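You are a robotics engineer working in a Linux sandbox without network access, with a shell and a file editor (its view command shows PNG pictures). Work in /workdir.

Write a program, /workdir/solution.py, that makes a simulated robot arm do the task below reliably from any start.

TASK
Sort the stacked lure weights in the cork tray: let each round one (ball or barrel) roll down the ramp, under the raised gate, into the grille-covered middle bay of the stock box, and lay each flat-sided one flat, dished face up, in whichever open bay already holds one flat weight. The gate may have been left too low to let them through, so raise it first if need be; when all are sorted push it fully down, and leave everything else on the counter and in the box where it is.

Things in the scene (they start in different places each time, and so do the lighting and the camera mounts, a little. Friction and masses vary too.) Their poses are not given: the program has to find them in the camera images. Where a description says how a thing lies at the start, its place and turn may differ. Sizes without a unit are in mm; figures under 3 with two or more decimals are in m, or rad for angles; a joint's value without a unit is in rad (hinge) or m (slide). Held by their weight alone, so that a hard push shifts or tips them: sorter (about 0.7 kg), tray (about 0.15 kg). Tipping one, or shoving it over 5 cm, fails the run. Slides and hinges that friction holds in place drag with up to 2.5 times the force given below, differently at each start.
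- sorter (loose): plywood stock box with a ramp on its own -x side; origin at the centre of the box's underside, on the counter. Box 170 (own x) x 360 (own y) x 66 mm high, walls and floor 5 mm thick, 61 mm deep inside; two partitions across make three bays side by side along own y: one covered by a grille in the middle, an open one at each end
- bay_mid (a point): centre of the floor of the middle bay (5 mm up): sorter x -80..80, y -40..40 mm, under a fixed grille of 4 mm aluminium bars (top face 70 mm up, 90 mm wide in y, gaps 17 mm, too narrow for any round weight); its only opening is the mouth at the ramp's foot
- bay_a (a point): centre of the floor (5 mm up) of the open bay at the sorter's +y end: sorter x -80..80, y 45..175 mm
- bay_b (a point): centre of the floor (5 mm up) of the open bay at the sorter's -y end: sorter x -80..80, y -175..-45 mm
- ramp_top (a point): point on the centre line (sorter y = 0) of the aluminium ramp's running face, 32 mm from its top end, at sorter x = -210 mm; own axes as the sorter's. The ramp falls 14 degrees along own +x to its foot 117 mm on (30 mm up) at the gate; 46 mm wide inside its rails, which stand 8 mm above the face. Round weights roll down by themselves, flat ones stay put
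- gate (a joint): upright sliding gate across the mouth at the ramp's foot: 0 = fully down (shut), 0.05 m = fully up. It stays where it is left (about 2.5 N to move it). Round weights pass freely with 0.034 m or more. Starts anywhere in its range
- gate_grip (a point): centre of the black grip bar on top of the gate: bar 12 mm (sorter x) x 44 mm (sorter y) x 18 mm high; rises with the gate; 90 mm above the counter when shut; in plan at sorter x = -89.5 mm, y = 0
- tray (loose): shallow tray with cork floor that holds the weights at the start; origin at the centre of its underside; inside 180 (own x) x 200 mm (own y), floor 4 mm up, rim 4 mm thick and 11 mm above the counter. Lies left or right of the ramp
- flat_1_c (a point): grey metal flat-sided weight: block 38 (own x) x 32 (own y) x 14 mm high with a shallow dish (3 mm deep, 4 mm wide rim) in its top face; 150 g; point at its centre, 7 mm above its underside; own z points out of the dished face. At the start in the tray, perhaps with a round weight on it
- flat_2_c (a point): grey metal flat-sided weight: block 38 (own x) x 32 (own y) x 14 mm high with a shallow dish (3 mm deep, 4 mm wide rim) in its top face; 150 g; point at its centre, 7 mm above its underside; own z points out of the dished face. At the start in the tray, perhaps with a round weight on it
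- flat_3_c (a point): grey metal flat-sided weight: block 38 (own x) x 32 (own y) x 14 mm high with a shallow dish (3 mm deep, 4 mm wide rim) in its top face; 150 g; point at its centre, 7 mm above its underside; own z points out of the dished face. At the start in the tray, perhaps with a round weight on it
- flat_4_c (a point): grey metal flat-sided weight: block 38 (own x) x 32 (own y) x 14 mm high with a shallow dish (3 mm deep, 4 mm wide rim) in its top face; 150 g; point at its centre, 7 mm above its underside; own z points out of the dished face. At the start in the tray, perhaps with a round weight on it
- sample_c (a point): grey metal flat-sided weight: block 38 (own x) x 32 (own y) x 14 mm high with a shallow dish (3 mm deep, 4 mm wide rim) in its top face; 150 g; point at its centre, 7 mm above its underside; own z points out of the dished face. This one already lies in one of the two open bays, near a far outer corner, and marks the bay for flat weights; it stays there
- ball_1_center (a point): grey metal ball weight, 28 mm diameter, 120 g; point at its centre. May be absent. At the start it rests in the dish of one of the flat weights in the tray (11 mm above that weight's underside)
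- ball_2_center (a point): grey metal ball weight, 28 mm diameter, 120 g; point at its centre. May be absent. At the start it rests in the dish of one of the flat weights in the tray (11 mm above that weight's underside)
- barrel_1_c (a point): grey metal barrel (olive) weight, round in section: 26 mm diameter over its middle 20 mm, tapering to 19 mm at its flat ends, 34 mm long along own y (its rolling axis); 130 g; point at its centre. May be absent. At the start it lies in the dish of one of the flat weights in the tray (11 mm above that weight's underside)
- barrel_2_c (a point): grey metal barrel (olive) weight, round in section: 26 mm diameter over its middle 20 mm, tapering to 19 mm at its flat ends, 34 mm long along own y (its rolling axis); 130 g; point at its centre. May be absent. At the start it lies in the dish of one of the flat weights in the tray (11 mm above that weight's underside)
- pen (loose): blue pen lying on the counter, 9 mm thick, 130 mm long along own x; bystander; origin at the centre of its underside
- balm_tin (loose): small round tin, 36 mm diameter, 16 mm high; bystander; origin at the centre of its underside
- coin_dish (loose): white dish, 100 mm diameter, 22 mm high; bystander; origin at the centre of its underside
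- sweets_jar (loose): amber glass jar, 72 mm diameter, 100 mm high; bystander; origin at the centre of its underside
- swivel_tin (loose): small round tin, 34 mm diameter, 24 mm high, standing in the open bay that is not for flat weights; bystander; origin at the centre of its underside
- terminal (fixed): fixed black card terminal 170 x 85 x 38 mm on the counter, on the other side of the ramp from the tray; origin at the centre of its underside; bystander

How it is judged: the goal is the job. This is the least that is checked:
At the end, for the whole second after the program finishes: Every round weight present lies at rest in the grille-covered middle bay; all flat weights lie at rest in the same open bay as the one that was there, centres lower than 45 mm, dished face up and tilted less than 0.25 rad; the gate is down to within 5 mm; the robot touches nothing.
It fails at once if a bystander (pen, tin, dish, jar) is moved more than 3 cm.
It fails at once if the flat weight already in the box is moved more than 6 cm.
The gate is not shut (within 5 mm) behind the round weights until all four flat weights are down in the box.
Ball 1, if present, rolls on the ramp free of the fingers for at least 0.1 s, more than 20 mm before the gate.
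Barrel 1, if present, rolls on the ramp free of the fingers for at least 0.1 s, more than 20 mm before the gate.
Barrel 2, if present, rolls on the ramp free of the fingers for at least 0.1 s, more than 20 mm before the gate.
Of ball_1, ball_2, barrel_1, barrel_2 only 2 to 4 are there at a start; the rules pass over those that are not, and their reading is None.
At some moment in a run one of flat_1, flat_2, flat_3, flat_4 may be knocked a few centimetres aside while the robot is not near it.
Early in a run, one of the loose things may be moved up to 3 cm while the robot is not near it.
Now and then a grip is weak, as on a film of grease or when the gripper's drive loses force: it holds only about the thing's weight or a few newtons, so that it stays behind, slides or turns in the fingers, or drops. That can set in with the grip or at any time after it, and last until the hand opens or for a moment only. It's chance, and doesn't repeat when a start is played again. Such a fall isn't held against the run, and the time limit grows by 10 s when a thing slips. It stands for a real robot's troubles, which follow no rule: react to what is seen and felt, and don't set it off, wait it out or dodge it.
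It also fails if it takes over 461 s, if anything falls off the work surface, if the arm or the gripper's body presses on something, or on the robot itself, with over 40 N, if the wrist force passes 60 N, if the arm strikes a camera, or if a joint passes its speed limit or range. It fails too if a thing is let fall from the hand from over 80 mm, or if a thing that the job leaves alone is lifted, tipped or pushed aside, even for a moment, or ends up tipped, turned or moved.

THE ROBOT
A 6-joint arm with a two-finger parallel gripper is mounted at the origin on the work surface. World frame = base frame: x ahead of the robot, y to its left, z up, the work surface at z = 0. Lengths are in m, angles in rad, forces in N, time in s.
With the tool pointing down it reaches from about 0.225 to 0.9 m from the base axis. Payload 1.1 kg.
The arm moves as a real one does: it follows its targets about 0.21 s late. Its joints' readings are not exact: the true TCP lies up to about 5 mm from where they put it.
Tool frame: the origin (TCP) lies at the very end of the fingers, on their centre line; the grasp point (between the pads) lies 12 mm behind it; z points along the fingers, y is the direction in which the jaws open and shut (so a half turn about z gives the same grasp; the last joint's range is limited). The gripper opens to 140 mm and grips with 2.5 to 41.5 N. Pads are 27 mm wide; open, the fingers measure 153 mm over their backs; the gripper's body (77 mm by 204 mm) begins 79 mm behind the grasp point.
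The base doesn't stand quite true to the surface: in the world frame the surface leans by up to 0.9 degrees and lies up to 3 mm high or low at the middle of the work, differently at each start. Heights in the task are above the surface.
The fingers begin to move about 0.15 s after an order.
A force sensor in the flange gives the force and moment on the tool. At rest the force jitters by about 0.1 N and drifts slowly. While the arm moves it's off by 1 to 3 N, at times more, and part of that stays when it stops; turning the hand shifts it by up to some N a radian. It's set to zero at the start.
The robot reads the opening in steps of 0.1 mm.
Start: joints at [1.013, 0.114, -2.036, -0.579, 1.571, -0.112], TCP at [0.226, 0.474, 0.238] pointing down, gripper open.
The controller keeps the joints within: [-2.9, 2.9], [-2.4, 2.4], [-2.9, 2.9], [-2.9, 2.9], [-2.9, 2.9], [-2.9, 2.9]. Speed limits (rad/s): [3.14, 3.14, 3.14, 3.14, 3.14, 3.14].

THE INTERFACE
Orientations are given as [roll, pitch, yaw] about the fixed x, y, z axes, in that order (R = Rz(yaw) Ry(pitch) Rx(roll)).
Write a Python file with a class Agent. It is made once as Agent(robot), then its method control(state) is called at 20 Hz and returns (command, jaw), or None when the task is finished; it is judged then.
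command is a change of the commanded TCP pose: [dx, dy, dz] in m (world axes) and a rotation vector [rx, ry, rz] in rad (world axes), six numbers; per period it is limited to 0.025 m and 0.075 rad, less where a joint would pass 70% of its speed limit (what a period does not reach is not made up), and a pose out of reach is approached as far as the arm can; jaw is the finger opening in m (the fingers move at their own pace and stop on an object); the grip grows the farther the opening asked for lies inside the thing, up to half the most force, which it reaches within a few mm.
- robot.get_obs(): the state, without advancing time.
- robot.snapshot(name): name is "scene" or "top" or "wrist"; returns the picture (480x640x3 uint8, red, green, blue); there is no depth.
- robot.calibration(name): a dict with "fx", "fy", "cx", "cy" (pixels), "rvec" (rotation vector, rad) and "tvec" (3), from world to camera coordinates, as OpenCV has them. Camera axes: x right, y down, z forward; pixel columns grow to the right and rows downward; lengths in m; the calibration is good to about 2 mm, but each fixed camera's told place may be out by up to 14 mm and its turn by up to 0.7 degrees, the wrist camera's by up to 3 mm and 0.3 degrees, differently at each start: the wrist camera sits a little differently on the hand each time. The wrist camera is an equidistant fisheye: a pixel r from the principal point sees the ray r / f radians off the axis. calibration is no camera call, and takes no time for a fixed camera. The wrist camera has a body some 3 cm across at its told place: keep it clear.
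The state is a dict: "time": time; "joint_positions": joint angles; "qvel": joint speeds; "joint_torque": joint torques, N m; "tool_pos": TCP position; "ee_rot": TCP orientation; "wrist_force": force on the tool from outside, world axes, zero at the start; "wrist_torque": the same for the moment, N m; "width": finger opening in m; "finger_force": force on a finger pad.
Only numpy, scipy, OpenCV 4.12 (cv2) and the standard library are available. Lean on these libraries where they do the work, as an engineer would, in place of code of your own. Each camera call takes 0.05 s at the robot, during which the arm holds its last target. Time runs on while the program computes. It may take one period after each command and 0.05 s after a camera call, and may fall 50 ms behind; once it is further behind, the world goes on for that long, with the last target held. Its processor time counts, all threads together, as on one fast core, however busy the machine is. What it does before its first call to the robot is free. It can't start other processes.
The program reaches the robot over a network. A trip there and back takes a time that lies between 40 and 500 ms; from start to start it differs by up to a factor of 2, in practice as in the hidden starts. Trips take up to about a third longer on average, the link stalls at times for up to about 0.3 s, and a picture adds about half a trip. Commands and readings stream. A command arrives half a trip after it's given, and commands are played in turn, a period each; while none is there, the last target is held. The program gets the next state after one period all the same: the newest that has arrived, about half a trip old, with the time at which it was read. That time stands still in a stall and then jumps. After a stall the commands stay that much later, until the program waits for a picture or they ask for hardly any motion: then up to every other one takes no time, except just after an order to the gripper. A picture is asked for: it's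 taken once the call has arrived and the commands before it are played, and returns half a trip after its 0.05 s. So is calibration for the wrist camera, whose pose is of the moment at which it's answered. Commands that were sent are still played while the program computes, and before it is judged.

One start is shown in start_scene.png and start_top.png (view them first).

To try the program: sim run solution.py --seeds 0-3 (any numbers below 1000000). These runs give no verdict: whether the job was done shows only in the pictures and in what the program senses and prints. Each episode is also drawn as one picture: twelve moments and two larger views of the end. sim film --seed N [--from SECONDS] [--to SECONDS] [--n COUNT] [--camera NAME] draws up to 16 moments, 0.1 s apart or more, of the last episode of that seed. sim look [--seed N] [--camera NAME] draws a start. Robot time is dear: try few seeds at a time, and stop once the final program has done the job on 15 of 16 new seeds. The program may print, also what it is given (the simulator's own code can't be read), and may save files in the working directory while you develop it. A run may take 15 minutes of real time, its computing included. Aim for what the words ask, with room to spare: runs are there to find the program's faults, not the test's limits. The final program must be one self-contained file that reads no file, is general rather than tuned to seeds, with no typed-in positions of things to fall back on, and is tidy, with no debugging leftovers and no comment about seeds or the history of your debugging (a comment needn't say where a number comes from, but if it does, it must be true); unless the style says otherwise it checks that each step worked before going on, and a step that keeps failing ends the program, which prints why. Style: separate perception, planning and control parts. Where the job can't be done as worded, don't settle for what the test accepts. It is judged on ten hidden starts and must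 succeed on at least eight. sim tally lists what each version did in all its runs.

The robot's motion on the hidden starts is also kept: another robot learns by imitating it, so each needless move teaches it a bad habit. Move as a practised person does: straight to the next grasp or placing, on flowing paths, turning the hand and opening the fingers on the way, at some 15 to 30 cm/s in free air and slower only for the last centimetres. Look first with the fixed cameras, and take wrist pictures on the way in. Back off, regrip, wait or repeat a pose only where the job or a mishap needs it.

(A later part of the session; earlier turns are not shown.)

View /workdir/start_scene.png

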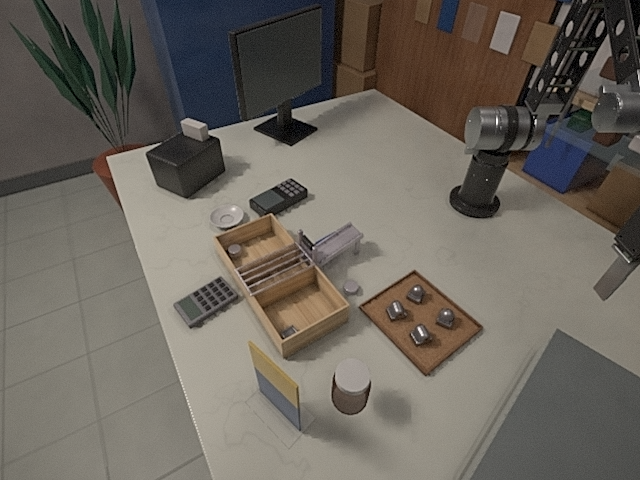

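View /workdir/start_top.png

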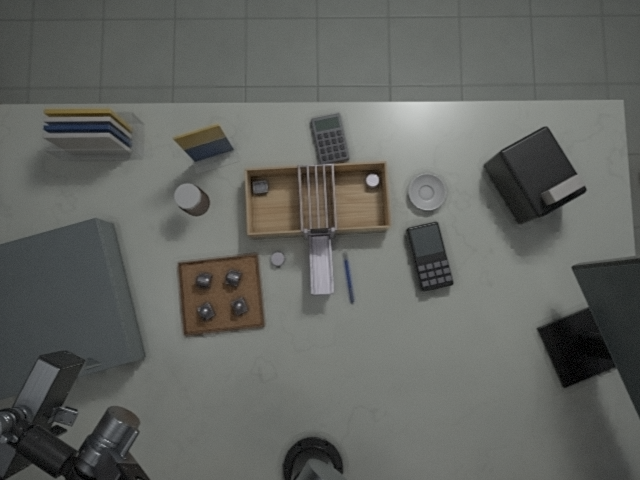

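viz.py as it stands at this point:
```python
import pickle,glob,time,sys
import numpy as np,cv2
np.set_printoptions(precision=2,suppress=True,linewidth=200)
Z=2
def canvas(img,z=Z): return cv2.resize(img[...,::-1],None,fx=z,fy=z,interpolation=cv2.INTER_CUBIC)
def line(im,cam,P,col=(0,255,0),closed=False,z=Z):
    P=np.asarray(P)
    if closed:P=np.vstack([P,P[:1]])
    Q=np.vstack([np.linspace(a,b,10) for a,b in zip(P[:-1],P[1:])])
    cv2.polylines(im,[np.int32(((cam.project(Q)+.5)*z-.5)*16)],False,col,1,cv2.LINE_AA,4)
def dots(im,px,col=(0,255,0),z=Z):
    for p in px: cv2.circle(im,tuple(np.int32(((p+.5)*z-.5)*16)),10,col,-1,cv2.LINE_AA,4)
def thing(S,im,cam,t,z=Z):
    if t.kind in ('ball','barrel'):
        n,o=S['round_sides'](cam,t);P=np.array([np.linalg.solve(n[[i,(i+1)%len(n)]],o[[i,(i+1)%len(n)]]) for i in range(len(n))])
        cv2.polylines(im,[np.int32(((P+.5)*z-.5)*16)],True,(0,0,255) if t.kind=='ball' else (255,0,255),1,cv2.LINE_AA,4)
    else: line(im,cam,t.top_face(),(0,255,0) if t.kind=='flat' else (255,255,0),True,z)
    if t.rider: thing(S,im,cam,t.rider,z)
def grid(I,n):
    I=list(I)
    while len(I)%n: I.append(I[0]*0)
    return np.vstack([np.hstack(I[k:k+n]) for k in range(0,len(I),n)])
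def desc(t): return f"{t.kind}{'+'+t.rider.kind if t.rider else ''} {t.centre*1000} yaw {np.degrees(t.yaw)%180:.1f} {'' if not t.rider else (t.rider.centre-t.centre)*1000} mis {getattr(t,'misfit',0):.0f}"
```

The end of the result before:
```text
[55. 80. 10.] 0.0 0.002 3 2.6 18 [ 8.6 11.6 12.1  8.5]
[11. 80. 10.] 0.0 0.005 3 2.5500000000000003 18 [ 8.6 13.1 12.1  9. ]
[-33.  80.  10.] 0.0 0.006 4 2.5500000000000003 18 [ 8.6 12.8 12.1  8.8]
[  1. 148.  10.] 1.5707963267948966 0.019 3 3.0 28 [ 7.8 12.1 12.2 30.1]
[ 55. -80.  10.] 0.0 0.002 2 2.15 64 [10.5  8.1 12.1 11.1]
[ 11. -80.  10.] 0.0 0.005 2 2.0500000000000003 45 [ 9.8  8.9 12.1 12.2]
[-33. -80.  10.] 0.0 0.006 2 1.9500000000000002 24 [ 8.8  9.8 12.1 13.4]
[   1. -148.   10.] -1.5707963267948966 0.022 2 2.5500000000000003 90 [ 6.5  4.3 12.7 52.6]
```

```bash
cd /workdir; time sim run dev.py --seeds 4-5
```

```text
seed 4: ran (72.49 s, 1.07 s of it while the program computed)
  peaks (forces smoothed over 0.04 s; joint_speed as a share of its limit): {'wrist_N': 22.23, 'joint_speed': 0.43}
  printed:
       0.0 s  gate 55.0 0.34 side -1 [['tin'], ['flat']]
       5.7 s  mount [-1.3 -0.8 -2.2]
       5.7 s  tray [ 458.4 -237.8    2.2   46.3    0.1   13.4]
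       5.7 s     flat None [ 497.6 -193.1   12.7] 183 True 10
       5.7 s     flat ball [ 506.  -276.3   12.5] 15 True 20
       5.7 s     flat barrel [ 420.5 -200.5   13.7] 174 True 39
       5.7 s     flat None [ 422.9 -276.4   13.6] 30 True 24
       7.7 s  grip barrel 0.03384 clear 72.9 F 20.8
      10.2 s  box [631.8  68.5  -1.5 -57.2  -0.7  12.7]
      10.2 s  gate (np.float64(0.04950000000000005), np.float32(0.23379406))
      14.4 s  tray [ 458.  -238.1    2.5   46.7   -0.6   12.9]
      14.4 s     flat ball [ 506.1 -277.1   12.8] 15 True 33
      14.4 s     flat None [ 497.7 -193.5   13. ] 183 True 15
      14.4 s     flat barrel [ 426.8 -276.1   13.9] 34 True 135
      14.4 s     flat None [ 420.1 -200.8   13.9] 174 False 39
      16.1 s  grip ball 0.026928 clear 46.5 F 20.9
      18.9 s  box [632.8  68.5  -1.7 -58.2  -1.3  12.4]
      18.9 s  gate (np.float64(0.05000000000000005), np.float32(0.25270462))
      23.3 s  tray [ 458.2 -237.7    2.2   47.    -1.2   12.8]
      23.3 s     flat None [ 497.3 -193.    12.6] 183 True 10
      23.3 s     flat None [ 505.9 -276.5   12.6] 15 True 13
      23.3 s     flat None [ 420.4 -200.5   13.6] 174 True 22
      23.3 s     flat None [ 422.6 -276.6   13.7] 30 True 20
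      24.9 s  grip flat 0.031824 clear 26.6 F 20.8
      28.0 s  box [633.3  67.3  -0.5 -61.6  -1.6  13. ]
      28.0 s  slot [ 55. -80.  10.] -0.06
      32.2 s  tray [ 458.2 -238.2    2.3   47.5   -1.2   13.8]
      32.2 s     flat None [ 506.3 -276.7   12.7] 15 True 17
      32.2 s     flat None [ 497.6 -193.3   12.7] 183 True 18
      32.2 s     flat barrel [ 426.6 -201.1   13.7] 175 True 124
      34.1 s  grip barrel None clear 1000.0 F 0.0
      36.1 s  tray [ 458.6 -237.2    2.3   47.1   -0.9   14.2]
      36.1 s     flat None [ 506.4 -275.9   12.7] 15 True 17
      36.1 s     flat None [ 497.7 -192.3   12.8] 183 True 11
      36.1 s     flat None [ 420.7 -200.    13.9] 175 True 23
      37.8 s  grip flat 0.031824 clear 29.8 F 20.6
      40.4 s  box [633.4  67.5  -0.6 -60.   -1.4  15. ]
      40.4 s  slot [ 11. -80.  10.] -0.06
      44.5 s  tray [ 458.1 -238.3    2.1   46.8   -1.8   14.7]
      44.5 s     flat None [ 506.2 -276.9   12.5] 15 True 21
      44.5 s     flat None [ 497.6 -193.5   12.5] 183 True 19
      46.1 s  grip flat 0.031824 clear 27.3 F 20.7
      48.5 s  box [633.1  68.   -0.9 -60.4  -1.9  15.1]
      48.5 s  slot [-33. -80.  10.] -0.06
      52.8 s  tray [ 457.9 -238.2    2.6   46.5   -1.8   15.3]
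      52.8 s     flat None [ 506.1 -277.3   12.9] 15 True 27
      54.4 s  grip flat 0.031824 clear 24.2 F 20.7
      57.6 s  box [633.8  68.4  -0.7 -64.5  -0.6  15.2]
      57.6 s  slot [  -7. -148.   10.] -1.64
      61.6 s  box [633.7  68.7  -1.2 -60.6  -1.2  13.9]
      61.6 s  gate 50.0 0.15
      64.2 s  push cmd 3.00 read 3.40 F [ 1.8 -0.8  3.2]
      65.3 s  push cmd 2.00 read 2.12 F [ 2.3 -0.2  3. ]
      66.5 s  push cmd 1.00 read 1.15 F [1.8 0.4 3.4]
      67.6 s  push cmd 0.00 read 1.02 F [-3.8  0.  11.8]
      68.8 s  push cmd -1.00 read 0.94 F [-7.5  0.2 17.9]
      69.9 s  push cmd -2.00 read 0.92 F [-8.3  0.3 21.4]
    data/r_0146214.pkl
seed 5: ran (81.08 s, 0.58 s of it while the program computed)
  peaks (forces smoothed over 0.04 s; joint_speed as a share of its limit): {'wrist_N': 23.44, 'joint_speed': 0.4}
  printed:
       0.0 s  gate 8.5 0.21 side 1 [['flat'], ['tin']]
       6.0 s  mount [-2.7 -1.4 -1.3]
       6.0 s  box [668.8 -76.8  -5.6 -29.5  13.   -3.3]
       6.0 s  gate 8.5 0.38
       7.8 s  grip 0.011952
      11.2 s  gate now (np.float64(0.03850000000000004), np.float32(0.249064))
      12.8 s  tray [442.3 177.7  -0.3 -13.3  13.1  -2. ]
      12.8 s     flat None [488.  216.3  11.3] 3 True 9
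      12.8 s     flat barrel [480.8 138.7  10.3] 10 True 25
      12.8 s     flat ball [402.7 223.2  11.3] 173 True 20
      12.8 s     flat None [406.2 139.6  10.2] 21 True 12
      14.8 s  grip ball 0.026928 clear 51.1 F 20.8
      17.7 s  box [667.3 -76.   -4.6 -31.4  14.2  -1.3]
      17.7 s  gate (np.float64(0.04650000000000005), np.float32(0.21968183))
      21.9 s  tray [442.5 177.6  -0.  -14.5  13.9   0.2]
      21.9 s     flat None [488.1 216.3  11.5] 3 True 16
      21.9 s     flat barrel [480.9 138.7  10.4] 10 True 22
      21.9 s     flat None [402.4 223.   11.6] 173 True 14
      21.9 s     flat None [406.2 139.4  10.4] 20 True 12
      23.6 s  grip barrel 0.03384 clear 1000.0 F 20.7
      26.2 s  box [667.7 -76.4  -4.3 -32.2  14.6   0.4]
      26.2 s  gate (np.float64(0.04550000000000005), np.float32(0.22801553))
      30.4 s  tray [442.5 177.6  -0.1 -13.8  14.4   1.6]
      30.4 s     flat None [488.1 216.3  11.4] 3 True 17
      30.4 s     flat None [480.9 138.6  10.3] 10 True 11
      30.4 s     flat None [402.4 222.9  11.7] 173 True 15
      30.4 s     flat None [406.2 139.4  10.4] 20 True 11
      32.1 s  grip flat 0.031824 clear 29.7 F 20.7
      35.0 s  box [668.8 -77.4  -4.6 -30.9  14.9   2.3]
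      35.0 s  slot [55. 80. 10.] -0.03
      40.0 s  tray [442.6 177.2  -0.3 -13.2  14.9   2.6]
      40.0 s     flat None [488.3 216.2  11.2] 3 True 8
      40.0 s     flat None [402.9 222.7  11.5] 173 True 15
      40.0 s     flat None [406.4 138.9  10.2] 20 False 11
      41.8 s  grip flat 0.031824 clear 29.4 F 20.7
      44.7 s  box [669.2 -77.1  -4.5 -30.6  14.6   3.2]
      44.7 s  slot [11. 80. 10.] -0.03
      49.7 s  tray [442.2 177.7  -0.4 -13.3  14.4   3.5]
      49.7 s     flat None [402.3 223.2  11.4] 173 True 21
      49.7 s     flat None [405.9 139.9  10.2] 21 True 12
      51.4 s  grip flat 0.031824 clear 29.3 F 20.7
      54.3 s  box [668.9 -77.   -4.7 -31.3  14.9   3.8]
      54.3 s  slot [-33.  80.  10.] -0.03
      59.4 s  tray [442.7 177.6  -0.6 -12.6  14.3   4.4]
      59.4 s     flat None [402.6 223.2  11.3] 174 True 9
      61.2 s  grip flat 0.031824 clear 23.8 F 20.7
      64.7 s  box [670.1 -77.7  -4.4 -25.6  13.1   4.4]
      64.7 s  slot [ -3. 148.  10.] 1.55
      69.0 s  box [668.  -76.9  -5.1 -29.   14.    3.8]
      69.0 s  gate 31.5 0.18
      71.4 s  push cmd 3.00 read 3.55 F [-3.4 -2.5  4.4]
      72.6 s  push cmd 2.00 read 2.26 F [-2.1 -4.7  4.9]
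      73.7 s  push cmd 1.00 read 1.40 F [-2.  -4.6  5.4]
      74.9 s  push cmd 0.00 read 1.32 F [-5.6 -3.4 11.1]
      76.0 s  push cmd -1.00 read 1.27 F [-7.  -2.2 14.7]
      77.2 s  push cmd -2.00 read 1.22 F [-7.5 -1.4 17.8]
      78.3 s  push cmd -3.00 read 1.18 F [-8.4 -0.8 21.7]
    data/r_0197013.pkl
seed 4 drawn, picture: /workdir/pics/film_6_4.png
seed 5 drawn, picture: /workdir/pics/film_6_5.png
2 run

real	2m6.999s
user	0m0.055s
sys	0m0.008s
```

View /workdir/pics/film_6_4.png

```bash
cd /workdir; cat > shots.py <<'E'
from viz import *
d=pickle.load(open(sys.argv[1],'rb'));I=[]
cam=sys.argv[2];lo,hi=(float(sys.argv[3]),float(sys.argv[4])) if len(sys.argv)>3 else (0,999)
for s in d['shots']:
    if (s['cam']==cam or cam=='all') and lo<=s['st']['time']<=hi:
        im=s['img'][...,::-1].copy();cv2.putText(im,'%.1f'%s['st']['time'],(5,470),0,.8,(0,255,255),2);I.append(im)
cv2.imwrite('m.png',grid(I,min(len(I),3 if len(I)<=9 else 4)))
E
python3 shots.py data/r_0197013.pkl wrist
```

View /workdir/m.png

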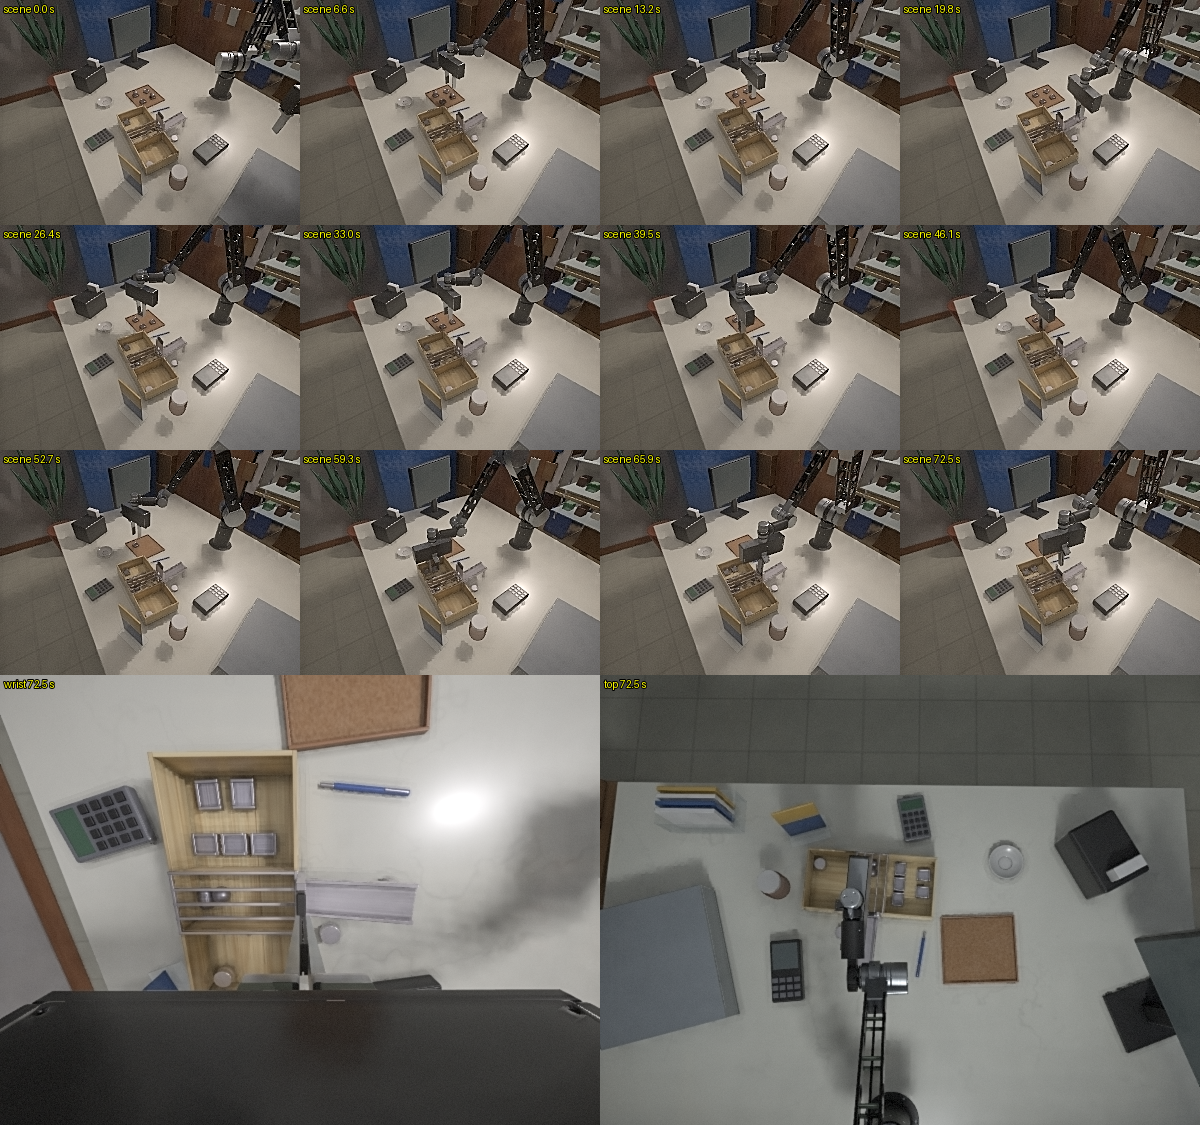

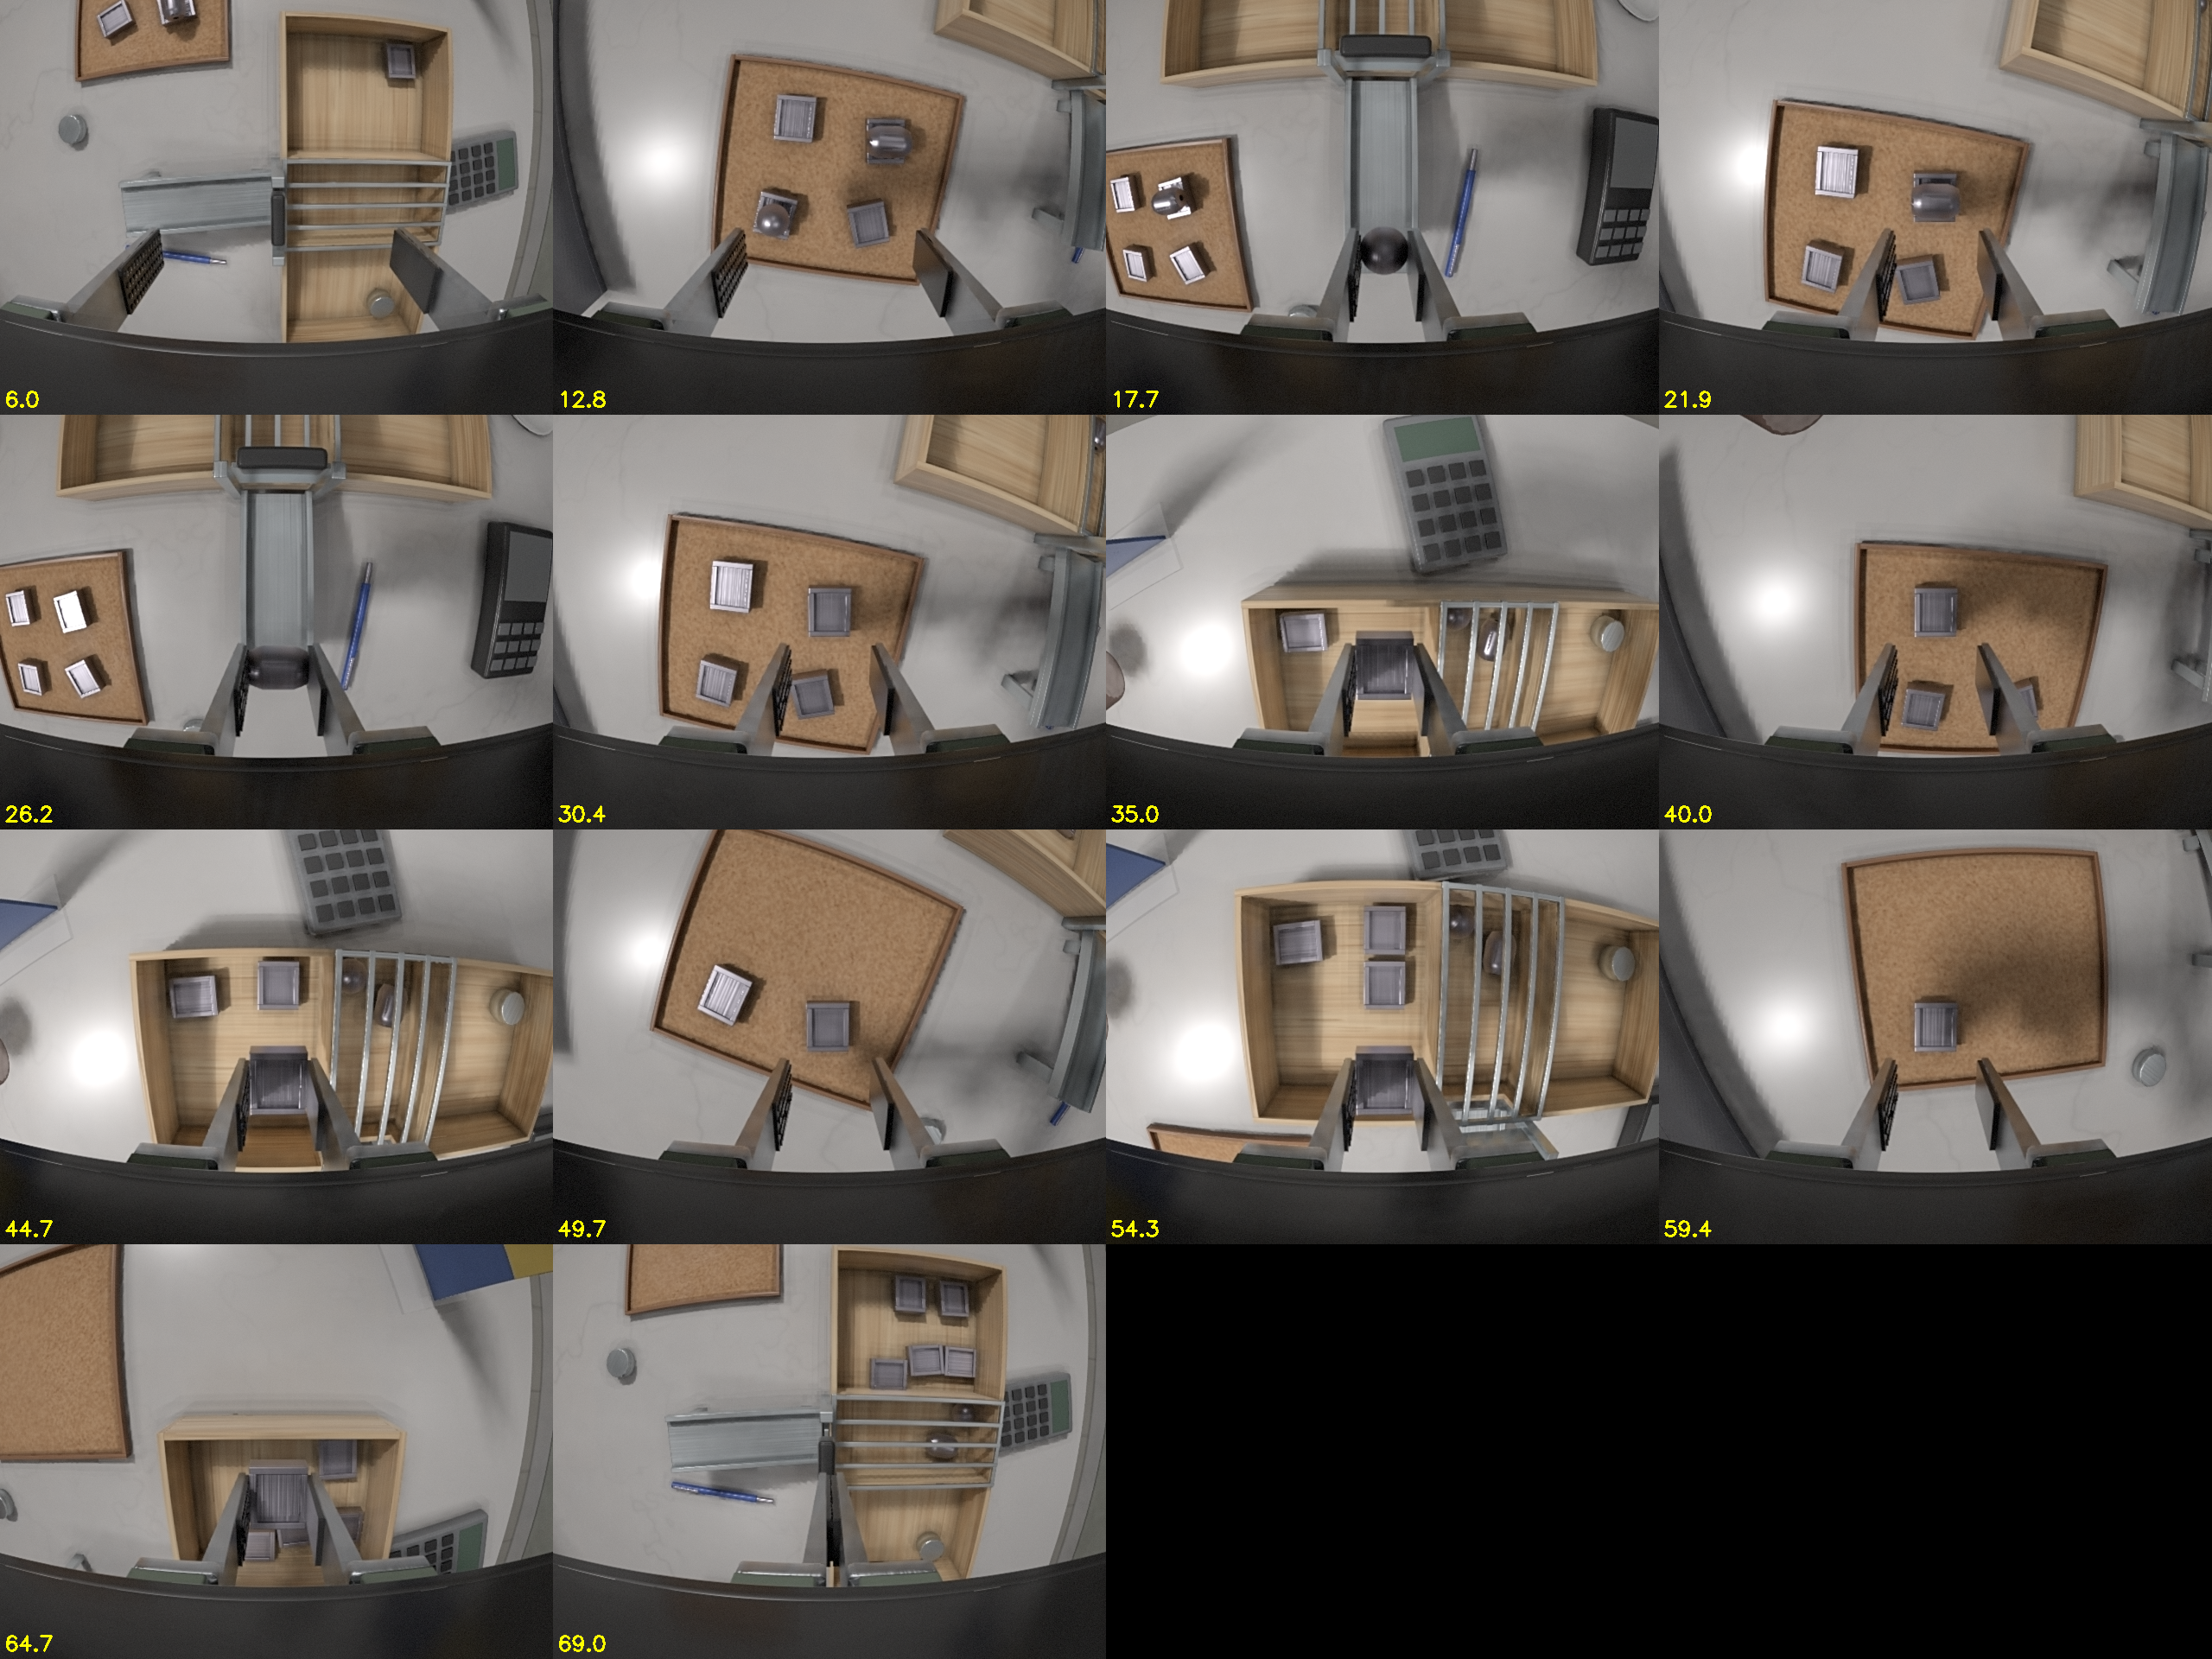

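```bash
cd /workdir; cat > rp.py <<'E'
from viz import *
exec(open('solution.py').read())
S=globals()
class Run:
    def __init__(s,f):
        d=pickle.load(open(f,'rb'));s.d=d;s.shots=d['shots'];s.f=f
        cal,st=d['cals']['wrist'];rot=Rotation.from_euler('xyz',st['ee_rot']).as_matrix().T
        s.told=Camera.from_calibration(cal,True).moved(rot,-rot@st['tool_pos'])
        w=[x for x in s.shots if x['cam']=='wrist'];s.mount=calibrate_wrist(w[0]['img'],s.told,w[0]['st']['width'])
        v=s.view(s.shots[0]);b,t=find_box_and_tray(v);L=[.05,.05,1e-5,.3,1e-5,1e-5]
        s.box,s.tray=track(v,box_edges,b,L,.02),track(v,tray_edges,t,L,.02)
    def at(s,t,cam='wrist'): return min((x for x in s.shots if x['cam']==cam),key=lambda x:abs(x['st']['time']-t))
    def view(s,x):
        if x['cam']!='wrist': return View(x['img'],Camera.from_calibration(s.d['cals'][x['cam']][0]))
        st=x['st'];return View(x['img'],s.mount.moved(Rotation.from_euler('xyz',st['ee_rot']).as_matrix(),st['tool_pos']),hand_outlines(s.mount,st['width']))
def crop(im,cam,P,r,z):
    c=cam.project(P);return cv2.getRectSubPix(im,(2*r*z,2*r*z),tuple(map(float,(c+.5)*z)))
SG=[.05,.05,.005,.3,.008,.008]
E
cat > t6.py <<'E'
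exec(open('rp.py').read())
r=Run('data/r_0146214.pkl');I=[]
for t,P in ((14.4,[.423,-.276,.015]),(32.2,[.42,-.2,.015])):
    v=r.view(r.at(t));fr=track(v,tray_edges,r.tray,SG,.045);T=find_things(v,fr,TRAY_FLOOR,tray_region(v,fr),TRAY_KINDS)
    im=canvas(v.image,4);[(thing(S,im,v.camera,x,4),print(desc(x))) for x in T];I.append(crop(im,v.camera,np.array(P),60,4))
    I.append(crop(canvas(cv2.cvtColor(np.uint8(np.clip(v.chroma*500+50,0,255))*v.clear,8),4),v.camera,np.array(P),60,4))
for f,ts in (('data/r_0146214.pkl',[('scene',0),('wrist',10),('wrist',19),('wrist',61.6)]),('data/r_0197013.pkl',[('scene',0),('wrist',6),('scene',11),('wrist',17.7)])):
  r=Run(f)
  for c,t in ts:
    v=r.view(r.at(t,c));b=track(v,box_edges,r.box,SG if c=='wrist' else [.05,.05,.02,.3,.01,.01],.05);g=measure_gate(v,b)[0];z=4 if c=='wrist' else 12
    im=canvas(v.image,z);im=np.uint8(255*(im/255)**.7);[line(im,v.camera,b.to_world(rectangle(GATE_BAR_HALF,g+dz)+GATE_GRIP),(0,0,255),True,z) for dz in (-.009,.009)]
    I.append(crop(im,v.camera,b.to_world(GATE_GRIP+g*UP),240//z,z));print(g)
cv2.imwrite('m.png',grid(I,4))
E
python3 t6.py
```

View /workdir/m.png

```text
flat+ball [ 506.05 -277.1    12.74] yaw 15.1 [ 0.61  0.17 18.  ] mis 33
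flat [ 497.77 -193.51   13.  ] yaw 2.9  mis 15
flat+barrel [ 426.51 -276.1    13.31] yaw 33.7 [-2.16 -5.05 17.  ] mis 137
barrel [ 423.05 -196.47   19.45] yaw 88.1  mis 11
flat [ 506.28 -276.74   12.75] yaw 14.9  mis 17
flat [ 497.65 -193.33   13.04] yaw 3.0  mis 17
flat+barrel [ 426.71 -201.07   13.89] yaw 175.0 [-5.96  1.86 17.  ] mis 124
0.055000000000000056
0.05100000000000005
0.05100000000000005
0.03600000000000004
0.008500000000000013
0.008500000000000013
0.042000000000000044
0.04550000000000005
```

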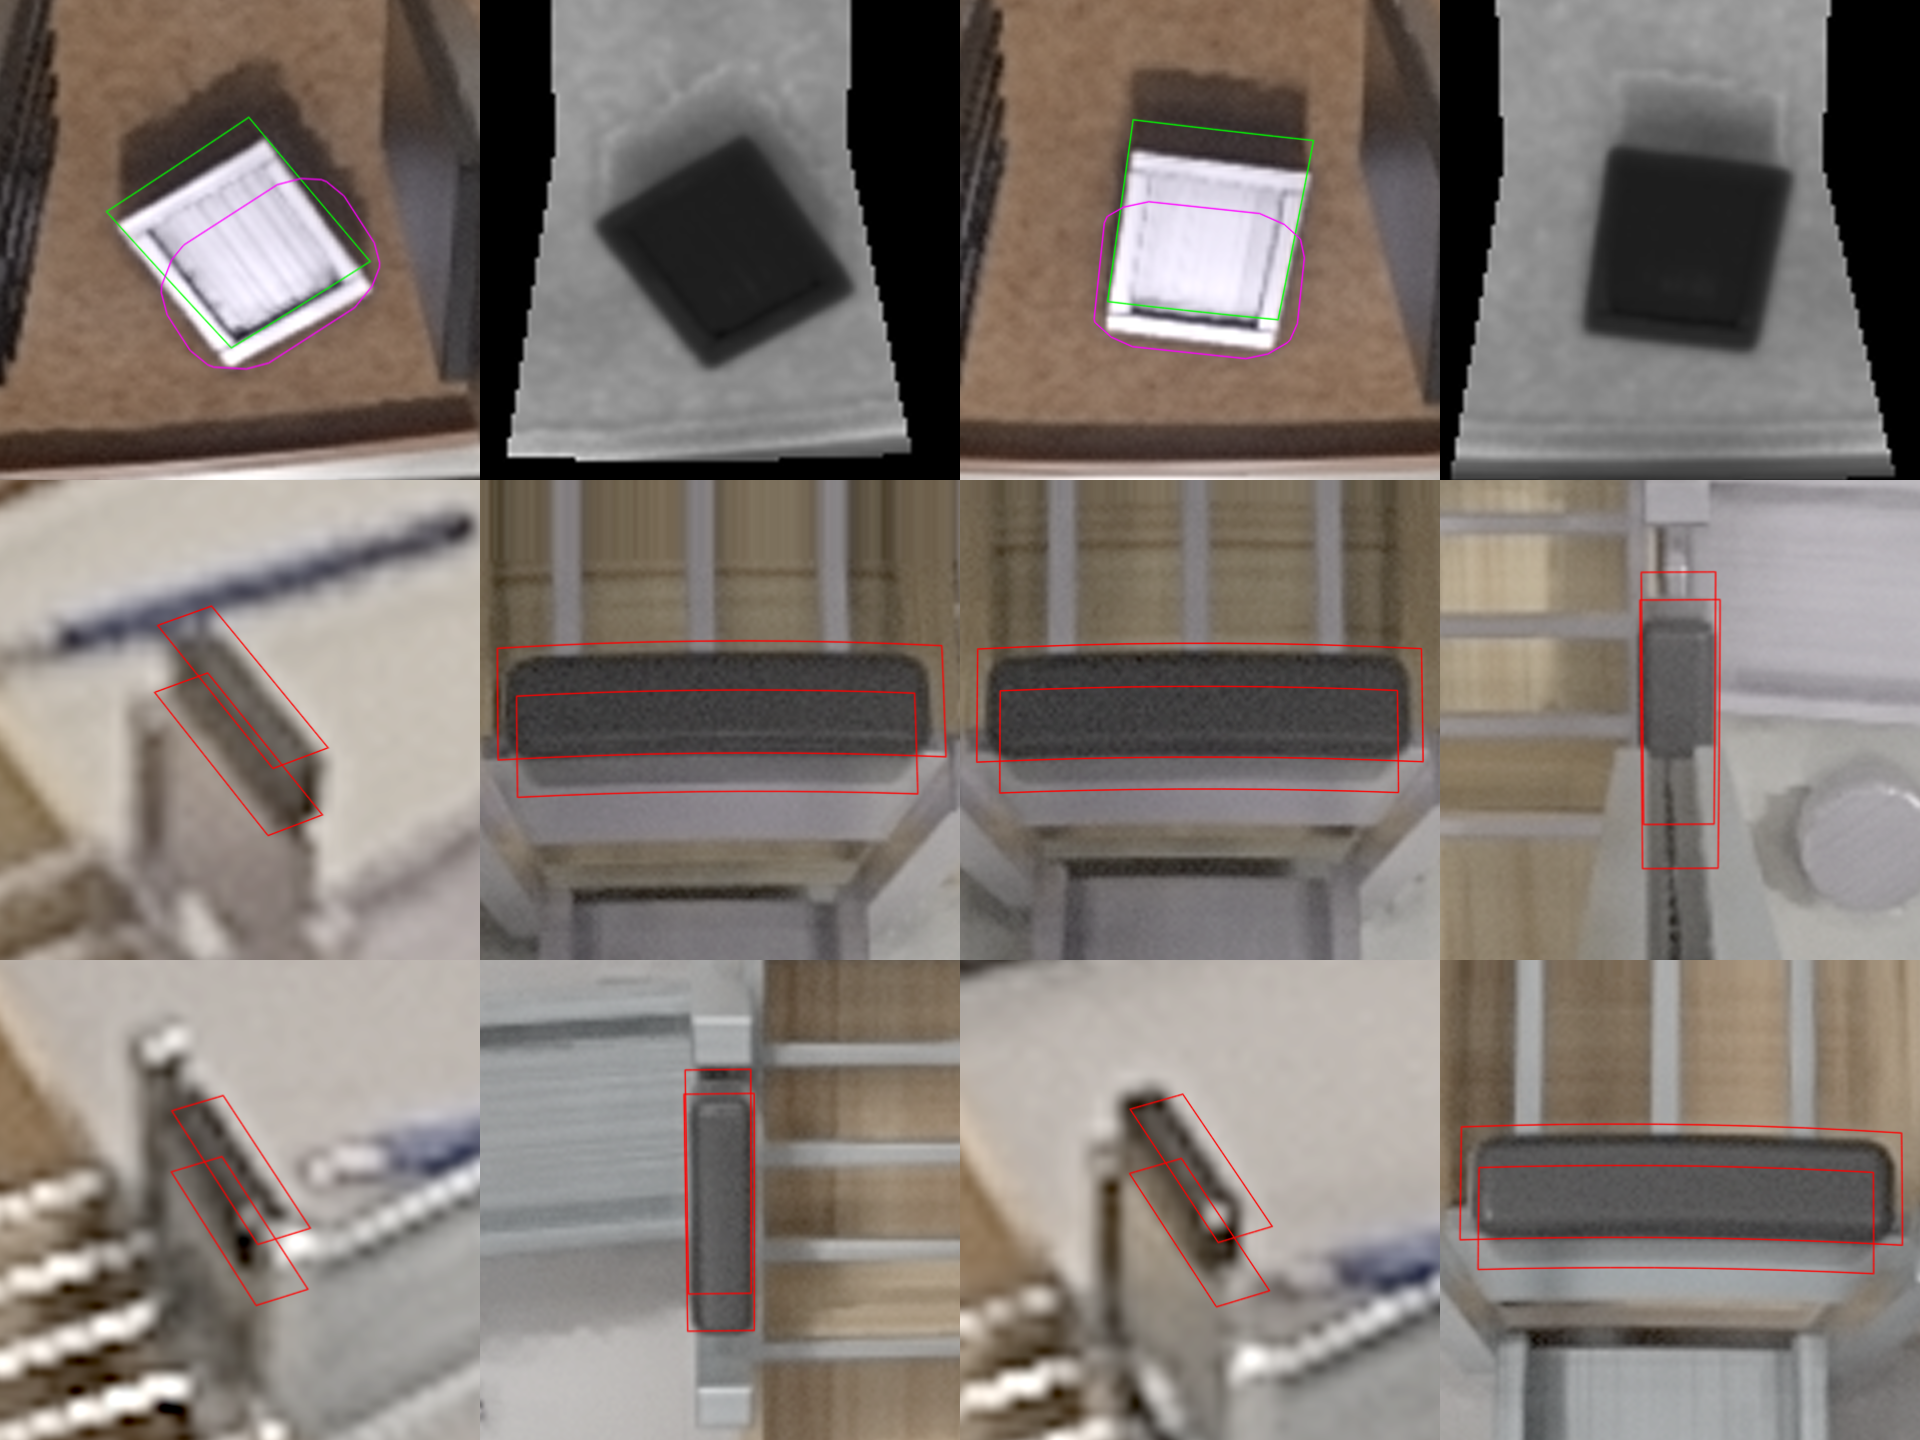

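```bash
cd /workdir; cat > lg.py <<'E'
from viz import *
d=pickle.load(open(sys.argv[1],'rb'));lo,hi=map(float,sys.argv[2:4]);k=int(sys.argv[4]) if len(sys.argv)>4 else 1
np.set_printoptions(precision=1)
for st,p,j in d['log'][::k]:
    if lo<=st['time']<=hi: print('%.2f'%st['time'],p[:3]*1000,st['tool_pos']*1000,'F',st['wrist_force'],'jaw %.1f w %.1f ff %.1f'%(j*1000,st['width']*1000,st['finger_force']))
E
python3 lg.py data/r_0197013.pkl 6.8 10.3 2; echo;  python3 lg.py data/r_0197013.pkl 69.5 71 1; echo; python3 lg.py data/r_0146214.pkl 62 63.4 1
```

```text
6.90 [579.  -75.4  88.8] [579.8 -72.  158.1] F [-1.  -0.8 -0.3] jaw 28.0 w 98.2 ff 0.0
7.00 [579.  -75.4  88.6] [579.6 -73.6 141.6] F [-0.4 -0.8  0.1] jaw 28.0 w 76.5 ff 0.0
7.10 [579.  -75.4  88.6] [579.2 -74.8 125.4] F [-1.  -1.2 -0.1] jaw 2.0 w 54.7 ff 0.0
7.20 [579.  -75.4  88.6] [578.9 -75.4 112.4] F [-1.8 -0.4  0.3] jaw 2.0 w 34.1 ff 0.0
7.29 [579.  -75.4  88.6] [578.9 -75.6 103.9] F [-1.1 -1.2 -0.2] jaw 2.0 w 28.9 ff 0.0
7.39 [579.  -75.4  88.6] [579.1 -75.7  97.6] F [-0.3 -1.9 -0.3] jaw 2.0 w 28.1 ff 0.0
7.50 [579.  -75.4  88.6] [579.2 -75.7  92.9] F [-0.2 -0.8  0.3] jaw 2.0 w 28.1 ff 0.0
7.59 [579.  -75.4  88.6] [579.1 -75.7  90.6] F [-0.9 -1.2 -0.1] jaw 2.0 w 27.9 ff 0.0
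7.69 [579.  -75.4  88.6] [579.2 -75.7  89.6] F [-1.3 -1.1 -0. ] jaw 2.0 w 27.9 ff 0.0
7.79 [579.  -75.4  88.6] [579.3 -75.8  89.2] F [-1.3 -1.1  0.4] jaw 2.0 w 19.2 ff 0.0
7.89 [579.  -75.4  92.4] [579.2 -75.8  89. ] F [-2.  -1.   1.9] jaw 2.0 w 12.0 ff 20.8
8.00 [579.  -75.5  98.3] [579.2 -75.8  89. ] F [-2.9 -0.7  3.3] jaw 2.0 w 12.0 ff 20.8
8.10 [578.9 -75.6 104.3] [579.2 -75.8  89. ] F [-3.8 -0.4  4.6] jaw 2.0 w 12.0 ff 20.8
8.20 [578.9 -75.7 110.3] [579.3 -75.8  89. ] F [-4.4 -0.4  5.1] jaw 2.0 w 12.0 ff 20.8
8.29 [578.9 -75.7 116.3] [579.3 -75.8  88.9] F [-4.1 -0.4  5. ] jaw 2.0 w 12.0 ff 20.8
8.40 [578.9 -75.8 121.5] [579.2 -75.8  88.8] F [-3.6 -0.5  4.8] jaw 2.0 w 12.0 ff 20.8
8.49 [578.9 -75.8 123.1] [579.1 -75.8  88.8] F [ 1.6 -1.3 -1.8] jaw 2.0 w 12.0 ff 20.7
8.60 [578.9 -75.8 123.1] [576.9 -75.4  89.8] F [ 0.2 -0.4 -5.5] jaw 2.0 w 12.0 ff 20.7
8.70 [578.9 -75.8 123.1] [575.5 -75.1  93.8] F [-0.4 -1.3 -7.1] jaw 2.0 w 12.0 ff 20.8
8.79 [578.9 -75.8 123.1] [576.2 -75.3 100. ] F [-1.2 -0.8 -6.7] jaw 28.0 w 12.0 ff 20.8
8.90 [578.9 -75.8 123.1] [577.6 -75.7 108. ] F [-0.9 -1.  -6.9] jaw 28.0 w 12.0 ff 20.8
9.00 [578.9 -75.8 123.1] [578.4 -76.  114.5] F [-1.7 -1.  -6.7] jaw 28.0 w 12.0 ff 20.8
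9.09 [578.9 -75.8 127.8] [578.7 -76.1 119. ] F [-1.5 -0.5 -6.3] jaw 28.0 w 12.0 ff 20.8
9.20 [578.9 -75.8 139.7] [578.9 -76.1 121.5] F [-0.8 -0.8 -6.4] jaw 28.0 w 12.0 ff 20.8
9.30 [578.2 -74.8 155. ] [578.9 -76.2 122.2] F [-1.  -0.8 -6.1] jaw 100.0 w 12.0 ff 20.8
9.39 [575.1 -69.8 164.8] [579.1 -76.2 122.8] F [-2.9 -0.8 -1.1] jaw 100.0 w 13.5 ff 1.2
9.49 [568.6 -59.7 168.5] [581.3 -76.7 125.4] F [-1.  -1.3  0.5] jaw 100.0 w 25.5 ff 0.0
9.60 [559.3 -45.  166.9] [581.4 -76.7 125.6] F [-0.9 -1.3 -0. ] jaw 100.0 w 27.8 ff 0.0
9.70 [549.1 -28.9 163. ] [580.5 -76.5 126. ] F [-0.6 -0.9 -0.3] jaw 100.0 w 27.9 ff 0.0
9.80 [538.8 -12.8 158.8] [578.8 -76.1 129.8] F [-0.9 -1.3 -1.1] jaw 100.0 w 27.9 ff 0.0
9.89 [528.6   3.3 154.7] [578.6 -76.1 139.3] F [-1.6 -0.3 -0.1] jaw 100.0 w 27.9 ff 0.0
9.99 [518.4  19.5 150.5] [578.3 -75.3 152.2] F [-0.6 -1.5  0. ] jaw 100.0 w 36.9 ff 0.0
10.10 [508.1  35.6 146.4] [575.7 -69.9 163. ] F [-0.6 -1.   0.7] jaw 100.0 w 58.8 ff 0.0
10.20 [497.9  51.7 142.3] [570.2 -60.3 167.7] F [-0.1 -0.8  0.8] jaw 100.0 w 80.4 ff 0.0
10.29 [487.6  67.8 138.1] [562.1 -48.2 167.3] F [-0.9 -1.3 -0.7] jaw 100.0 w 96.3 ff 0.0

69.51 [579.1 -76.2 132.1] [581.6 -77.9 170.9] F [-1.1 -0.7  0.1] jaw 0.0 w 0.4 ff 0.0
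69.57 [579.1 -76.2 130.7] [581.6 -77.9 170.9] F [-1.  -0.7  0. ] jaw 0.0 w 0.4 ff 0.0
69.61 [579.1 -76.2 130. ] [581.6 -77.9 170.9] F [-1.  -0.6 -0.1] jaw 0.0 w 0.4 ff 0.0
69.66 [579.1 -76.2 129.8] [581.7 -77.9 170.6] F [-0.8 -0.2  0.6] jaw 0.0 w 0.4 ff 0.0
69.72 [579.1 -76.2 128.3] [581.7 -77.9 168.9] F [-1.  -0.7  1.1] jaw 0.0 w 0.4 ff 0.0
69.77 [579.1 -76.1 126.3] [581.4 -77.9 165.8] F [-1.1 -0.8  1.3] jaw 0.0 w 0.4 ff 0.0
69.82 [579.1 -76.1 123.9] [580.8 -77.7 161.5] F [-1.5 -1.4  0.5] jaw 0.0 w 0.4 ff 0.0
69.87 [579.1 -76.1 121.4] [580.1 -77.6 156.6] F [-0.9 -1.5  0.9] jaw 0.0 w 0.4 ff 0.0
69.92 [579.  -76.  118.9] [579.5 -77.4 151.7] F [-0.9 -2.1 -0.4] jaw 0.0 w 0.4 ff 0.0
69.97 [579.  -76.  116.4] [579.1 -77.3 147.3] F [-0.8 -1.3 -0.4] jaw 0.0 w 0.4 ff 0.0
70.02 [579.  -76.  113.9] [578.8 -77.3 143.5] F [-1. -1.  0.] jaw 0.0 w 0.4 ff 0.0
70.07 [579.  -75.9 111.4] [578.8 -77.2 140.3] F [-1.2 -1.4 -0.3] jaw 0.0 w 0.4 ff 0.0
70.12 [579.  -75.9 108.9] [578.9 -77.2 137.9] F [-5.1  0.2  5.7] jaw 0.0 w 0.4 ff 2.5
70.16 [579.  -75.9 106.4] [578.9 -77.2 136.3] F [-5.3 -0.2  6.2] jaw 0.0 w 0.4 ff 2.5
70.21 [579.  -75.8 103.9] [578.9 -77.2 134.5] F [-4.8 -0.4  5.8] jaw 0.0 w 0.4 ff 2.5
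70.27 [579.  -75.8 101.4] [578.9 -77.1 132.9] F [-4.8 -1.2  6.2] jaw 0.0 w 0.4 ff 2.5
70.31 [579.  -75.8  99.3] [578.9 -77.1 131.8] F [-4.7 -1.5  5.9] jaw 0.0 w 0.4 ff 2.5
70.37 [579.  -75.7  97.9] [579.1 -77.1 130.3] F [-5.  -0.7  6. ] jaw 0.0 w 0.4 ff 2.5
70.42 [579.  -75.7  97.4] [579.1 -77.  128.8] F [-5.7 -1.1  5.8] jaw 0.0 w 0.4 ff 2.5
70.47 [579.  -75.7  97.3] [579.1 -77.  126.9] F [-5.4 -1.1  5.6] jaw 0.0 w 0.4 ff 2.5
70.51 [579.  -75.7  97.3] [579.1 -77.  125.1] F [-5.2 -1.8  5.4] jaw 0.0 w 0.4 ff 2.6
70.56 [579.  -75.7  97.3] [579.1 -77.  122.9] F [-5.2 -1.7  5.7] jaw 0.0 w 0.4 ff 2.6
70.62 [579.  -75.7  97.3] [579.1 -76.9 120.1] F [-4.9 -1.3  5.6] jaw 0.0 w 0.4 ff 2.6
70.67 [579.  -75.7  97.3] [579.1 -76.9 117.7] F [-4.7 -1.5  5.9] jaw 0.0 w 0.4 ff 2.6
70.71 [579.  -75.7  97.3] [579.1 -76.9 115.6] F [-5.3 -1.2  5.2] jaw 0.0 w 0.4 ff 2.6
70.76 [579.  -75.7  97.3] [579.1 -76.8 113.2] F [-5.1 -1.4  5.2] jaw 0.0 w 0.4 ff 2.6
70.81 [579.  -75.7  97.3] [579.1 -76.8 110.7] F [-5.3 -1.3  5.2] jaw 0.0 w 0.4 ff 2.6
70.86 [579.  -75.7  97.3] [579.1 -76.8 108.2] F [-5.9 -1.2  5.6] jaw 0.0 w 0.4 ff 2.6
70.91 [579.  -75.7  97.3] [579.  -76.7 105.8] F [-5.1 -1.9  5.2] jaw 0.0 w 0.4 ff 2.5
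70.97 [579.  -75.7  97.3] [579.  -76.7 103.2] F [-5.1 -1.8  5.4] jaw 0.0 w 0.4 ff 2.5

62.00 [546.5  74.3 153.2] [547.4  74.5 175.4] F [6.6 5.7 0.4] jaw 0.0 w 0.4 ff 0.0
62.05 [546.5  74.3 153.1] [547.4  74.6 174.5] F [ 6.3  6.4 -0.1] jaw 0.0 w 0.4 ff 0.0
62.10 [546.5  74.3 151.6] [547.3  74.6 172.7] F [6.5 7.  0.4] jaw 0.0 w 0.4 ff 0.0
62.15 [546.4  74.3 149.6] [547.   74.7 169.9] F [6.7 5.8 0.3] jaw 0.0 w 0.4 ff 0.0
62.20 [546.4  74.3 147.2] [546.7  74.7 166.8] F [6.7 5.4 0.2] jaw 0.0 w 0.4 ff 0.0
62.26 [546.4  74.2 144.7] [546.4  74.7 163.3] F [5.9 5.8 0.2] jaw 0.0 w 0.4 ff 0.0
62.31 [546.3  74.2 142.2] [546.2  74.7 160.7] F [6.3 5.9 0. ] jaw 0.0 w 0.4 ff 0.0
62.36 [546.3  74.2 139.7] [546.2  74.7 158.4] F [ 6.5  6.2 -0.1] jaw 0.0 w 0.4 ff 0.0
62.40 [546.3  74.2 137.2] [546.1  74.7 156.9] F [ 6.3  5.8 -0.1] jaw 0.0 w 0.4 ff 0.0
62.45 [546.2  74.2 134.7] [546.1  74.7 155.5] F [ 6.1  6.3 -0.1] jaw 0.0 w 0.4 ff 0.0
62.51 [546.2  74.2 132.2] [546.3  74.7 154.3] F [6.4 5.7 0.5] jaw 0.0 w 0.4 ff 0.0
62.55 [546.2  74.2 129.7] [546.4  74.7 153.6] F [6.2 6.  0.8] jaw 0.0 w 0.4 ff 0.0
62.61 [546.1  74.2 127.2] [546.6  74.7 152.1] F [6.4 6.2 0.3] jaw 0.0 w 0.4 ff 0.0
62.65 [546.1  74.2 124.7] [546.6  74.8 150.7] F [6.5 6.3 0.5] jaw 0.0 w 0.4 ff 0.0
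62.70 [546.1  74.2 122.2] [546.5  74.7 148.7] F [6.1 6.1 0.7] jaw 0.0 w 0.4 ff 0.1
62.76 [546.   74.2 119.7] [546.5  74.7 146.2] F [4.6 6.3 3.4] jaw 0.0 w 0.4 ff 1.3
62.81 [546.   74.2 117.2] [546.5  74.7 144. ] F [4.6 6.  3.5] jaw 0.0 w 0.4 ff 1.3
62.85 [546.   74.2 114.7] [546.5  74.7 141.9] F [4.5 6.3 3.5] jaw 0.0 w 0.4 ff 1.3
62.91 [545.9  74.2 112.2] [546.4  74.7 139. ] F [5.5 5.4 2.6] jaw 0.0 w 0.4 ff 1.3
62.95 [545.9  74.2 109.7] [546.4  74.7 136.9] F [5.4 5.8 2.9] jaw 0.0 w 0.4 ff 1.3
63.00 [545.8  74.2 107.2] [546.4  74.7 134.4] F [5.4 5.4 3.1] jaw 0.0 w 0.4 ff 1.3
63.05 [545.8  74.2 104.9] [546.4  74.7 131.9] F [5.6 5.2 2.5] jaw 0.0 w 0.4 ff 1.3
63.11 [545.8  74.2 103.2] [546.3  74.7 129. ] F [5.9 5.9 3. ] jaw 0.0 w 0.4 ff 1.3
63.16 [545.8  74.2 102.3] [546.3  74.7 126.5] F [6.4 5.6 3.2] jaw 0.0 w 0.4 ff 1.3
63.20 [545.8  74.2 102.1] [546.2  74.7 124.4] F [6.4 5.8 3.5] jaw 0.0 w 0.4 ff 1.3
63.25 [545.8  74.2 102.1] [546.2  74.7 121.9] F [6.1 6.3 3.4] jaw 0.0 w 0.4 ff 1.3
63.31 [545.8  74.2 102.1] [546.2  74.7 119. ] F [6.2 4.5 3.1] jaw 0.0 w 0.4 ff 1.3
63.36 [545.8  74.2 102.1] [546.1  74.7 116.5] F [6.3 5.  2.7] jaw 0.0 w 0.4 ff 1.3
63.40 [545.8  74.2 102.1] [546.1  74.7 114.4] F [6.3 5.3 3. ] jaw 0.0 w 0.4 ff 1.3
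```

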